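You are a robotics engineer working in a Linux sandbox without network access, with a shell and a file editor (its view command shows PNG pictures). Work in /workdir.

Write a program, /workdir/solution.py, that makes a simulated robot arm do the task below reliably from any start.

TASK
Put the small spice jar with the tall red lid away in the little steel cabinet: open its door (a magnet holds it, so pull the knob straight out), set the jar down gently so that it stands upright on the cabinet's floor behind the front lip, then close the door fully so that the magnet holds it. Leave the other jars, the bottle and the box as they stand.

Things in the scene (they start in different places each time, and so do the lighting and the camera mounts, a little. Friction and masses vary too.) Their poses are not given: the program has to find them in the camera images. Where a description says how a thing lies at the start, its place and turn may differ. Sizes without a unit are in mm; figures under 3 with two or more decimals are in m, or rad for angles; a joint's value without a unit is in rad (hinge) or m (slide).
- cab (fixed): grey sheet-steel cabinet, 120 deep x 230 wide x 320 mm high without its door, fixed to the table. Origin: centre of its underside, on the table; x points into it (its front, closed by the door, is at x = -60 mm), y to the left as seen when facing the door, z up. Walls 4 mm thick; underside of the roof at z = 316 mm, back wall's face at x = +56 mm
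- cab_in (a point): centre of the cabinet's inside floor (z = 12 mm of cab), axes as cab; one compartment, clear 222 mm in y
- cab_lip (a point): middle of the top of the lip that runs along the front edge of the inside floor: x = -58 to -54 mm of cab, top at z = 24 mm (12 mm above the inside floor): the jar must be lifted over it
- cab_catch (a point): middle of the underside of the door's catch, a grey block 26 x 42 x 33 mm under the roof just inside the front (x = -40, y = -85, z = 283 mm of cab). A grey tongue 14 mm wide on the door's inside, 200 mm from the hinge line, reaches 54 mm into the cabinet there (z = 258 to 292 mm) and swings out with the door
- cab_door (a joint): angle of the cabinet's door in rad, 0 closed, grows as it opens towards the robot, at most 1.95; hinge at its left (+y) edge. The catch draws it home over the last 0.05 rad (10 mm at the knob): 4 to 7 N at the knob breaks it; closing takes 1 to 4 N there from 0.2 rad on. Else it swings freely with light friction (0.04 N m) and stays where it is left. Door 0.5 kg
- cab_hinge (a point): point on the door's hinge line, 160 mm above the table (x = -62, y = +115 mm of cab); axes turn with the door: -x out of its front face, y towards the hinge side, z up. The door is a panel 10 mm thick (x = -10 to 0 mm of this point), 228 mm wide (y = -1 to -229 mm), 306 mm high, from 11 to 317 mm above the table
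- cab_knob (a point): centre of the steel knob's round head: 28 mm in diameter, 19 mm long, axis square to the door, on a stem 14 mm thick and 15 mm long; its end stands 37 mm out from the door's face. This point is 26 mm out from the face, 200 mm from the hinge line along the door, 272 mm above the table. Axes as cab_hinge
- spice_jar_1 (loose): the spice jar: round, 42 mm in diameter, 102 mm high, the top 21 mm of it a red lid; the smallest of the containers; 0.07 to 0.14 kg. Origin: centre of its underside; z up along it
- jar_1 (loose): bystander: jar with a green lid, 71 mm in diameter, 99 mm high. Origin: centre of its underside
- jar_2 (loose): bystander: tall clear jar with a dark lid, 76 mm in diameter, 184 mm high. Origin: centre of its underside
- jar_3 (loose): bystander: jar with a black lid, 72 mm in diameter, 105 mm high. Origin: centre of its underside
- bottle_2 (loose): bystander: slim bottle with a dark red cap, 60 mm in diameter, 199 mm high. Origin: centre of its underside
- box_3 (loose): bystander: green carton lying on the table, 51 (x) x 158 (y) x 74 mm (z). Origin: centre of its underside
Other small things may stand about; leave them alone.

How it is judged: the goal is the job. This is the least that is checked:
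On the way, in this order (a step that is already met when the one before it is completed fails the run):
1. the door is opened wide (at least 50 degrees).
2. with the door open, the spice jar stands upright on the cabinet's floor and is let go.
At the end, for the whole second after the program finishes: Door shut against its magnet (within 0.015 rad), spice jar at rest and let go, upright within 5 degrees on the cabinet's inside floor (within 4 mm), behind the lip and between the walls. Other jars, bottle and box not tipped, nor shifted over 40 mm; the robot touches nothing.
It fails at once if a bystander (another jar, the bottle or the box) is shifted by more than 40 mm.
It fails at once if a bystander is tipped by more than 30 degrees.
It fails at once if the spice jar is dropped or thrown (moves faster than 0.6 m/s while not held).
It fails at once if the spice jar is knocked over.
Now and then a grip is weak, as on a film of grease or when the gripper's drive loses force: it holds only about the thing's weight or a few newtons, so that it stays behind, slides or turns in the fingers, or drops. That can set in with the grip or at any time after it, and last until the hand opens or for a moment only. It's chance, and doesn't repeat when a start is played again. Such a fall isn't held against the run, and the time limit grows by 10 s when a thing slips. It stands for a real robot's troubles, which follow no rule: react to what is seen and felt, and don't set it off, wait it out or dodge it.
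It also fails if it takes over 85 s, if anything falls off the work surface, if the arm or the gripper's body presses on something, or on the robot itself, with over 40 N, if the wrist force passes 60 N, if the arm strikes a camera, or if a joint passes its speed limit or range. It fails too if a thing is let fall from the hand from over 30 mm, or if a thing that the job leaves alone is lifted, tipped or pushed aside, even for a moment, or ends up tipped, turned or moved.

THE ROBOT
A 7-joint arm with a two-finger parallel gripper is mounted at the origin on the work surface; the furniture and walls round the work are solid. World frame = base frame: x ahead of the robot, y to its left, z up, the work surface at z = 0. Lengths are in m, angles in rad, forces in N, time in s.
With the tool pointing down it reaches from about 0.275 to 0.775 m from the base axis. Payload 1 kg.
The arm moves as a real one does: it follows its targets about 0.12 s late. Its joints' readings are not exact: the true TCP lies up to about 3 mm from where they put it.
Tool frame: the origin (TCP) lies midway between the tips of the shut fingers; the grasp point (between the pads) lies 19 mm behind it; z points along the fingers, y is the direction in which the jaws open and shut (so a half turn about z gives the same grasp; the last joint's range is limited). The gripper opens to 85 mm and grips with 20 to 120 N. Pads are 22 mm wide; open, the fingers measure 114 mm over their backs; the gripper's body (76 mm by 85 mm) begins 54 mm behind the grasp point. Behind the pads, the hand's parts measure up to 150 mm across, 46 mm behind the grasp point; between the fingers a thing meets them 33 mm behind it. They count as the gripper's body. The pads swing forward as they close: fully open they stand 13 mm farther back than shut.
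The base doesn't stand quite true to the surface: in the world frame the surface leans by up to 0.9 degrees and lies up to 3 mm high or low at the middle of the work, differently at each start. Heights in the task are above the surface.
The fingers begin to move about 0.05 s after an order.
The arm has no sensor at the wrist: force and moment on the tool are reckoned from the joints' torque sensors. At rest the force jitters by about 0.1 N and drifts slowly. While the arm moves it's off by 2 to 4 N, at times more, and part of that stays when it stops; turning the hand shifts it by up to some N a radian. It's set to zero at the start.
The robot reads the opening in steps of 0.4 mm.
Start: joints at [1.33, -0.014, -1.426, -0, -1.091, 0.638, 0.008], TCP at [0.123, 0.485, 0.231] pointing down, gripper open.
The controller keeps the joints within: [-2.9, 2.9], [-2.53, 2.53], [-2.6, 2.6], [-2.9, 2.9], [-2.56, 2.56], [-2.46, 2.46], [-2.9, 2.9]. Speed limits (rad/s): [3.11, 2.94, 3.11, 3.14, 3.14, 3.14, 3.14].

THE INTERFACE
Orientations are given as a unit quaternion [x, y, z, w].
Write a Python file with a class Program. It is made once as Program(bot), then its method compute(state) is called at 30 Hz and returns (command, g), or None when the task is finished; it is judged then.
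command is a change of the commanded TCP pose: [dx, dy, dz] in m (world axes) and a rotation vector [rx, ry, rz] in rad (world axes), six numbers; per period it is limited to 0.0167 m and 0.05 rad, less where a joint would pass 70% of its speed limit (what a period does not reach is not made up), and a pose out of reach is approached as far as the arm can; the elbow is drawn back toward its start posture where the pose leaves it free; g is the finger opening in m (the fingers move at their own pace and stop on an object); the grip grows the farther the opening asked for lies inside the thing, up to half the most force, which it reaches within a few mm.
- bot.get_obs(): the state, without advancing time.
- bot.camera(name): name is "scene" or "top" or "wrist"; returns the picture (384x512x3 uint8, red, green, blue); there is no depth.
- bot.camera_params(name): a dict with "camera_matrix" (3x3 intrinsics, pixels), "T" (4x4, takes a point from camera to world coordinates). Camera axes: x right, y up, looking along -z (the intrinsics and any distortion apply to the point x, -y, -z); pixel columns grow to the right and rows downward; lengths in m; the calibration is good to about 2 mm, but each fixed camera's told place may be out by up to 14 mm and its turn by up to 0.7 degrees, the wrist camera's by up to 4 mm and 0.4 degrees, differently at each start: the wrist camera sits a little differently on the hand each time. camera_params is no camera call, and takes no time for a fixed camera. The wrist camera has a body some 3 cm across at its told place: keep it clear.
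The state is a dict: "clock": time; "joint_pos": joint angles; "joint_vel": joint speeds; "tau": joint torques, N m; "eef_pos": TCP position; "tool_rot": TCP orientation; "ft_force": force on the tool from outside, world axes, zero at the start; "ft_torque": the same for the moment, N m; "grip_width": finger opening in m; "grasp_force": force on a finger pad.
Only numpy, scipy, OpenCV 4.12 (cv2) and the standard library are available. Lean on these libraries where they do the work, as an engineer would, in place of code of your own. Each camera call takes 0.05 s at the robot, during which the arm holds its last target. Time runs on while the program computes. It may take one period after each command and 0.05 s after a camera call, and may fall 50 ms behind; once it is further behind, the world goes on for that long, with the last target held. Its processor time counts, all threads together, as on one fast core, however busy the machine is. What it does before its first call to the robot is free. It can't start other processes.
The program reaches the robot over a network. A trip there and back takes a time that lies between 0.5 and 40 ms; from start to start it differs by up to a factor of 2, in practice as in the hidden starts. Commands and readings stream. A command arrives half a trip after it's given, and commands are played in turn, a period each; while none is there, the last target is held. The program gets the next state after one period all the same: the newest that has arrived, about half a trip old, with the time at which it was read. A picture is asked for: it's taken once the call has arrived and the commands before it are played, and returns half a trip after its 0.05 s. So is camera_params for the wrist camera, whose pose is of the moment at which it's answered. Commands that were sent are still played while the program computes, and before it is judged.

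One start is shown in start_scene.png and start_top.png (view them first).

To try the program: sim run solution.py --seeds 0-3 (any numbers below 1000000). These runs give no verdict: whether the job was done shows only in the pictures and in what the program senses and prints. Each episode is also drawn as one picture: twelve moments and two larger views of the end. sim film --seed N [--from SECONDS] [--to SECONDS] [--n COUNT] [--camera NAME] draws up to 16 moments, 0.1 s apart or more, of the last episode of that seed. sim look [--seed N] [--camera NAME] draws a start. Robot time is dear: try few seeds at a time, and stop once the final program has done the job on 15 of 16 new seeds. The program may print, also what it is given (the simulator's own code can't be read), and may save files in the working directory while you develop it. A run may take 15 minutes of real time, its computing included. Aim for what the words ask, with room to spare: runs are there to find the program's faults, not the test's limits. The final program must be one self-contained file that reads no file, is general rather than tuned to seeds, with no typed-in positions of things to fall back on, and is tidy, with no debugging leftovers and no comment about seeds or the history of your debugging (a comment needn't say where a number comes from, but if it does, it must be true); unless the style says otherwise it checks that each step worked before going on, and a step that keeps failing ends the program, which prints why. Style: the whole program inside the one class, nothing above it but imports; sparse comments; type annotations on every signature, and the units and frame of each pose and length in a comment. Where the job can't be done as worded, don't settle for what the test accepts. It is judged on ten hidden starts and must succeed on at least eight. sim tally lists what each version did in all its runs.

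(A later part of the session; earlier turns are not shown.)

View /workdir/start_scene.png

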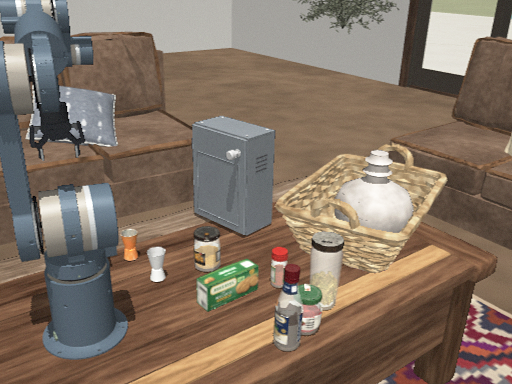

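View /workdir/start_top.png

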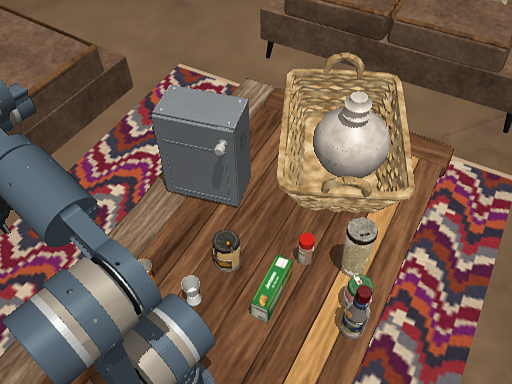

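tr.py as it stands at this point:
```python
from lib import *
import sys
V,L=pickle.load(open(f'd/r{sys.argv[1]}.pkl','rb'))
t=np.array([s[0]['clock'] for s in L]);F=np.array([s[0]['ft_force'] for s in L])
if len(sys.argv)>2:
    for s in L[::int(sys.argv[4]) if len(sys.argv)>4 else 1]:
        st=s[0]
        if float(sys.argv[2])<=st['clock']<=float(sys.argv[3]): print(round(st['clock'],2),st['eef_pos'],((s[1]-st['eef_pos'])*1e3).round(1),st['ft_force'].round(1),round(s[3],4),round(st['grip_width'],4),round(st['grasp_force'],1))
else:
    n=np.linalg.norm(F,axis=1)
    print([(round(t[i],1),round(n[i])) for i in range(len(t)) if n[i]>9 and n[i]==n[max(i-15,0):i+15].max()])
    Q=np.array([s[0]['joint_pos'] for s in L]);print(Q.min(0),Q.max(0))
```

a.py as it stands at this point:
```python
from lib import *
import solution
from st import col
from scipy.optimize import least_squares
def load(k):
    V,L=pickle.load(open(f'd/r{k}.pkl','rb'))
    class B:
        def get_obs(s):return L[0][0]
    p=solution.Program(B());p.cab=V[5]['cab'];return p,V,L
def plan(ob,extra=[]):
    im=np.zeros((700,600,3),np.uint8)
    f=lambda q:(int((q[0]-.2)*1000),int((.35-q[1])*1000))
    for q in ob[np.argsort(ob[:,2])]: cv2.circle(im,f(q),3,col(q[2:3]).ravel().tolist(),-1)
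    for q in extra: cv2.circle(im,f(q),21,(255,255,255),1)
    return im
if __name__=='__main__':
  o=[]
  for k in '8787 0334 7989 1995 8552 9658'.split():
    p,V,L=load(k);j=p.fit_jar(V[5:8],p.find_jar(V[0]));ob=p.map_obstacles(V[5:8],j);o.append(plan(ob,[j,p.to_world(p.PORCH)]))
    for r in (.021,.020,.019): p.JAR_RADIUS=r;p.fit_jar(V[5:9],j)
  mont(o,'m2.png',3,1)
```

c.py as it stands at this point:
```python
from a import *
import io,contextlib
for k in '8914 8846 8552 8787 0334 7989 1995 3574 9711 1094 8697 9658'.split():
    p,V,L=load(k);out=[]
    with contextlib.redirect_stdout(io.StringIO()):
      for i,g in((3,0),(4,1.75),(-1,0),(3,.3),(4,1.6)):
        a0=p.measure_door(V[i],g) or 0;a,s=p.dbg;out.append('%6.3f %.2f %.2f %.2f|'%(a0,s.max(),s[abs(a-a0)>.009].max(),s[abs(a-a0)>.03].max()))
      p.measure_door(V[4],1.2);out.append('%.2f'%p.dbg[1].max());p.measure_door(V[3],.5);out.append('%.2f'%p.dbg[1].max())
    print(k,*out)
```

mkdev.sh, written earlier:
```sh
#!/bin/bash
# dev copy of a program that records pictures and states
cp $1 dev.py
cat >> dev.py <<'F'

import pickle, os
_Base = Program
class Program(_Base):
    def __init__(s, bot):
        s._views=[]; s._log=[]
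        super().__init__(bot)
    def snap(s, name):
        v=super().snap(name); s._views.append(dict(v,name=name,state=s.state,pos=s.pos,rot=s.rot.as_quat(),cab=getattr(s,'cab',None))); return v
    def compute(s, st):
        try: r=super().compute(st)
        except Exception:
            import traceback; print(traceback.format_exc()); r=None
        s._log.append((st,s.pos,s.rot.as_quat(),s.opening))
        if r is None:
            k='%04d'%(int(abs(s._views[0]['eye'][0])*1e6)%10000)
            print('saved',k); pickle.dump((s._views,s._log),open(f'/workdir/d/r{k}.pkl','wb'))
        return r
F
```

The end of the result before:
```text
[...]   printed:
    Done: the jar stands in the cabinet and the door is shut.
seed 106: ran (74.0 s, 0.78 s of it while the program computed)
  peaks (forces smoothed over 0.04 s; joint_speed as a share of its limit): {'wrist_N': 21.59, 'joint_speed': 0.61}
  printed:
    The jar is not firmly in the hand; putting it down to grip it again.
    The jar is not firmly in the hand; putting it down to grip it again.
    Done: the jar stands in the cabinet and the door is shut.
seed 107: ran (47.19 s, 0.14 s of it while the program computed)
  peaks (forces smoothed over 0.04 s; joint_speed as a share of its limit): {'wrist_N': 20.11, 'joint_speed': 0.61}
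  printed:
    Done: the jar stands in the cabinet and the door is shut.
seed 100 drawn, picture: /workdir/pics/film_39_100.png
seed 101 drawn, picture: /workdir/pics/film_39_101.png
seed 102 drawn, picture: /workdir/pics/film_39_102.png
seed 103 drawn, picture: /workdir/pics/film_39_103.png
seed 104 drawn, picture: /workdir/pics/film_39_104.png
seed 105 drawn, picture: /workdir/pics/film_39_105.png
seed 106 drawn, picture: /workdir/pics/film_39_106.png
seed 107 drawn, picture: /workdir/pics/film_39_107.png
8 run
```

```bash
cd /workdir; ./mkdev.sh dbg_version.py; sim run dev.py --seeds 104,106 | cut -c1-170
```

View /workdir/pics/film_39_106.png

```text
seed 104: ran (7.84 s)
  peaks (forces smoothed over 0.04 s; joint_speed as a share of its limit): {'wrist_N': 1.09, 'joint_speed': 0.41}
  printed:
    DBG cab [0.6239 0.2894 0.     0.2751 0.     0.    ] [ 6.498e-01  2.880e-01  2.000e-04  2.366e-01 -2.900e-03  1.000e-04] 0.9278350515463918
    DBG resync [-0.0006  0.0014 -0.0045] [ 0.36 -0.25 -1.47 -0.05 -1.05  0.44  0.12]
    DBG resync [ 0.0008 -0.0011  0.0053] [ 0.36 -0.26 -1.47 -0.05 -1.05  0.45  0.12]
    DBG resync [ 0.001  -0.001   0.0054] [ 0.36 -0.26 -1.47 -0.05 -1.04  0.45  0.12]
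    DBG resync [-0.0013  0.0008 -0.0057] [ 0.36 -0.25 -1.48 -0.05 -1.04  0.45  0.12]
    Stopped: the arm does not reach its target.
    saved 2856
seed 106: ran (50.21 s, 0.21 s of it while the program computed)
  peaks (forces smoothed over 0.04 s; joint_speed as a share of its limit): {'wrist_N': 21.59, 'joint_speed': 0.61}
  printed:
    DBG cab [0.6476 0.2571 0.     0.2708 0.     0.    ] [ 0.6473  0.2713  0.005   0.2816  0.0139 -0.0147] 0.9302325581395349
    DBG door 0.0 0.0 0.651
    DBG grip 0.026136 58.9271551463753 [-0.7 -5.6 -2.6]
    DBG door 1.75 1.756 0.592
    DBG lidfit [ 5.7480e-01 -1.7600e-01 -1.0000e-04  1.4334e+00] [ 0.11  0.05 -0.07] 0.37
    DBG yaw -9 0.004 0.086
    DBG route 0.14 0.15 0.06 0.006
    DBG lidfit [ 5.7250e-01 -1.7740e-01  3.0000e-04  1.4816e+00] [ 0.06 -0.01 -0.13  0.18] 1.21
    DBG jar [ 5.748e-01 -1.760e-01 -1.000e-04] [ 5.72516380e-01 -1.77428097e-01  3.13658518e-04]
    DBG grip 0.040392 59.864125521853566 [-1.2  0.4  6.2]
    DBG hand [199.  262.5  99.6] [199.  262.6  99.6] 0.040392 60.326979390811175
    DBG hand [199.  262.5  99.6] [199.2 264.3  97.1] 0.040392 60.358338109217584
    DBG hand [199.  262.5  99.6] [199.  262.4  99.2] 0.040392 60.366291229147464
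    DBG hand [199.  262.5  99.6] [198.7 262.7  99.1] 0.040392 60.408931367564946
    DBG hand [199.  262.5  99.6] [198.9 262.7  99.3] 0.040392 60.41899567935616
    DBG down -0.002 [-0.3  0.1  3.7]
    DBG lidfit [0.6439 0.2707 0.0166 1.6029] [0.1] 0.48
    DBG placed [-0.0014  0.0001 -0.0004]
    DBG door 1.75 1.756 0.575
    DBG push -0.02500000000000009 [-9.1  1.1  5.1]
    DBG door 0.0 0.002 0.641
    Done: the jar stands in the cabinet and the door is shut.
    saved 1155
seed 104 drawn, picture: /workdir/pics/film_41_104.png
seed 106 drawn, picture: /workdir/pics/film_41_106.png
2 run
```

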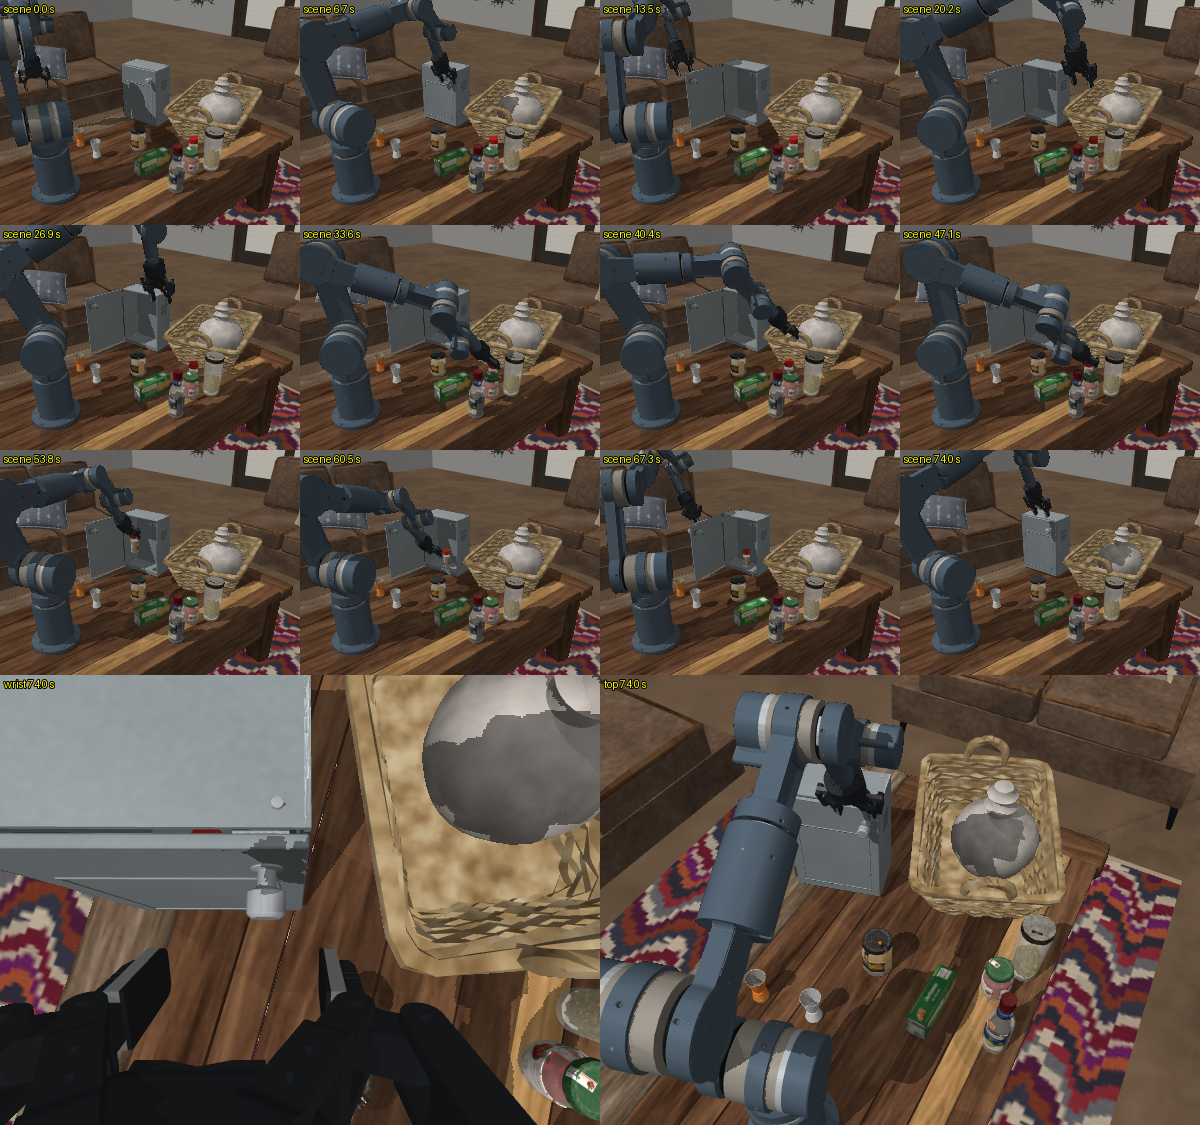

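```bash
cd /workdir; python3 tr.py 2856 4.4 7.8 3 | cut -c1-60; python3 tr.py 1155; python3 tr.py 1155 20.8 25.6 5; cp solution.py keep.py; cat > c.py <<'E'
from a import *
p,V,L=load('1155');j=p.fit_jar(V[5:8],p.find_jar(V[0]));ob=p.map_obstacles(V[5:8],j)
print([(y,round(1e3*p.hand_room(np.r_[j,np.radians(y)],ob,.064)),round(1e3*p.hand_room(np.r_[j,np.radians(y)],ob,.054))) for y in range(-60,40,6)])
o=[V[6]['image'][...,::-1].copy(),plan(ob,[j])[316:700,50:562]]
for v in V[8:14]:
    w=v['image'][...,::-1].copy()
    for b in p.red_blobs(v['image']):cv2.polylines(w,[np.int32(b)],True,(0,255,0),1)
    o.append(w)
mont(o,'m.png',4,1)
E
python3 c.py
```

View /workdir/m.png

```text
4.4 [0.466  0.1508 0.3715] [ 3.8  1.8 -2.4] [-1.5 -0.7  0.4]
4.5 [0.4675 0.1519 0.3683] [14.   4.4 -1.7] [-1.6 -1.8  0.4]
4.6 [0.4735 0.1554 0.3643] [24.4  6.2 -1.2] [-2.2 -1.1 -0. ]
4.7 [0.4873 0.1606 0.3624] [27.7  6.5 -2.9] [-2.3 -1.3 -0.4]
4.8 [0.5047 0.1663 0.3591] [23.9  5.2 -2.6] [-0.3 -0.7  1. ]
4.9 [0.5212 0.1716 0.3551] [14.4  2.1 -0.1] [-1.2 -1.2  0.2]
5.0 [0.5328 0.1754 0.352 ] [ 3.3 -1.5  3. ] [-0.8 -0.9 -0. ]
5.1 [0.5365 0.1765 0.3506] [-0.4 -2.6  4.4] [-0.8 -1.2 -0.5]
5.2 [0.5356 0.1756 0.3503] [ 0.5 -1.7  4.7] [-1.2 -1.3 -0. ]
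5.3 [0.5355 0.1749 0.3513] [ 0.4 -0.5  2.1] [-1.1 -1.2  0.2]
5.4 [0.5355 0.174  0.3536] [ 0.6 -0.1  1.4] [-1.  -1.2  0.3]
5.5 [0.5363 0.173  0.358 ] [-0.2  0.9 -3.1] [-0.7 -1.   1. ]
5.6 [0.5369 0.1728 0.3602] [-0.1  0.1 -0.5] [-0.6 -1.1  0.3]
5.7 [0.5368 0.1728 0.3603] [-0.6  1.  -4.8] [-0.7 -1.   0.2]
5.8 [0.5369 0.1728 0.3603] [-0.8  1.1 -5.4] [-0.8 -0.9  0.3]
5.9 [0.537  0.1729 0.3604] [-0.9  1.1 -5.5] [-0.6 -0.9  0.3]
6.0 [0.537  0.1728 0.3602] [-0.3  0.4 -1.7] [-0.6 -0.8  0.4]
6.1 [0.5366 0.173  0.3583] [-0.5  0.9 -3.3] [-0.5 -0.9  0.8]
6.2 [0.5356 0.174  0.3533] [ 0.5 -0.1  1.7] [-0.2 -0.3 -0. ]
6.3 [0.5349 0.1746 0.3497] [ 1.3 -0.7  5.3] [-0.6 -0.3  0.1]
6.4 [0.5349 0.1749 0.3492] [ 0.6 -0.6  2.9] [-0.7 -0.1  0.5]
6.5 [0.5351 0.175  0.3494] [ 1.1 -1.1  5.6] [-0.8 -0.1  0.6]
[(np.float64(7.4), 26), (np.float64(8.2), 11), (np.float64(10.0), 14), (np.float64(10.7), 10), (np.float64(11.9), 13), (np.float64(12.6), 15), (np.float64(24.2), 10), (np.float64(46.1), 9), (np.float64(47.5), 22)]
[-0.648  -0.7352 -2.1365 -0.6161 -1.2678 -0.1584 -0.8405] [ 1.3296  0.6224 -0.7208  0.3261 -0.6146  1.3655  2.4134]
20.96 [ 0.5851 -0.1754  0.2442] [ 1.8 -2.5 -7.8] [ 2.4 -1.2  0.7] 0.064 0.0642 0.0
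21.12 [ 0.5889 -0.1781  0.241 ] [ -2.1   0.2 -32. ] [ 2.  -2.2  2.6] 0.064 0.0642 0.0
21.29 [ 0.588  -0.1787  0.2093] [ -1.2   0.8 -40.1] [ 2.7 -4.4  3.2] 0.064 0.0642 0.0
21.46 [ 0.5871 -0.1767  0.1669] [ -0.2  -1.2 -32. ] [ 3.2 -2.2  2.5] 0.064 0.0642 0.0
21.62 [ 0.5862 -0.1764  0.1327] [  0.7  -1.5 -11.4] [ 2.  -2.3  1.7] 0.064 0.0642 0.0
21.79 [ 0.5861 -0.177   0.121 ] [ 0.8 -0.9  0.4] [ 1.5 -2.1  1.7] 0.064 0.0642 0.0
22.03 [ 0.5872 -0.1777  0.1219] [-0.5 -0.3 -3.9] [ 1.1 -1.9  2.1] 0.064 0.0642 0.0
22.2 [ 0.5885 -0.1785  0.1209] [ -2.3   0.1 -14.8] [ 1.7 -2.4  3. ] 0.064 0.0642 0.0
22.37 [ 0.5868 -0.1783  0.1063] [ -1.4  -0.5 -16.1] [ 2.8 -2.8  2.1] 0.064 0.0642 0.0
22.53 [ 0.5851 -0.1784  0.0885] [ -0.3  -0.8 -11.6] [ 1.7 -2.5  1.5] 0.064 0.0642 0.0
22.7 [ 0.5842 -0.1787  0.0757] [ 0.3 -0.7 -3.9] [ 1.8 -2.3  2. ] 0.064 0.0642 0.0
22.87 [ 0.5843 -0.1789  0.0718] [ 0.3 -0.5 -0.1] [ 2.1 -2.   3. ] 0.064 0.0642 0.0
23.03 [ 0.5847 -0.1792  0.0722] [-0.1 -0.2 -0.5] [ 2.  -2.2  2.7] 0.046 0.0594 0.0
23.2 [ 0.5849 -0.1794  0.0724] [-0.4  0.  -0.6] [ 1.9 -2.1  2.6] 0.0446 0.0459 0.0
23.37 [ 0.5849 -0.1794  0.0722] [-0.3  0.1 -0.4] [ 2.  -1.6  3.1] 0.0422 0.0436 0.2
23.53 [ 0.5848 -0.1795  0.072 ] [-0.2  0.1 -0.2] [ 2.  -1.   4.6] 0.0398 0.0412 14.6
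23.7 [ 0.585  -0.1795  0.0721] [-0.4  0.2 -0.3] [ 0.9 -1.1  7.5] 0.0374 0.0404 59.8
23.87 [ 0.585  -0.1795  0.0721] [-0.4  0.2 -0. ] [ 0.8 -1.5  8.6] 0.035 0.0404 59.8
24.03 [ 0.585  -0.1795  0.0721] [-0.4  0.2  0.3] [ 0.8 -1.6  9.1] 0.03 0.0404 59.9
24.27 [ 0.5847 -0.1792  0.0722] [ 1.2  0.7 10.1] [ 2.1 -2.7  2.4] 0.03 0.0404 60.3
24.44 [ 0.5822 -0.1778  0.0777] [ 4.7 -0.1 11.7] [ 1.4 -3.5  0.8] 0.03 0.0404 60.4
24.68 [ 0.5873 -0.1779  0.0906] [-0.4 -0.   0.2] [ 1.3 -3.5  1.1] 0.03 0.0404 60.3
24.85 [ 0.5855 -0.177   0.0906] [ 1.3 -0.9 15.5] [ 1.3 -2.7  0.6] 0.03 0.0404 60.4
25.02 [ 0.5857 -0.1771  0.1075] [ 1.1 -0.8 26.5] [ 3.  -2.2  1. ] 0.03 0.0404 60.4
25.18 [ 0.5873 -0.1776  0.1392] [-0.4 -0.3 27.5] [ 2.1 -2.1  2.1] 0.03 0.0404 60.4
25.35 [ 0.5878 -0.1778  0.1725] [-0.9 -0.1 22.2] [ 2.5 -3.8  2. ] 0.03 0.0404 60.4
25.52 [ 0.5879 -0.1779  0.1991] [-1.   0.  10.8] [ 2.7 -3.8  2.3] 0.03 0.0404 60.4
[(-60, -19, -18), (-54, -18, -18), (-48, -14, -14), (-42, -11, -9), (-36, -9, -6), (-30, -5, -5), (-24, -1, -1), (-18, 0, 0), (-12, 2, 4), (-6, 4, 6), (0, 3, 4), (6, -1, -1), (12, -4, -1), (18, -9, -7), (24, -10, -10), (30, -12, -10), (36, -14, -12)]
```

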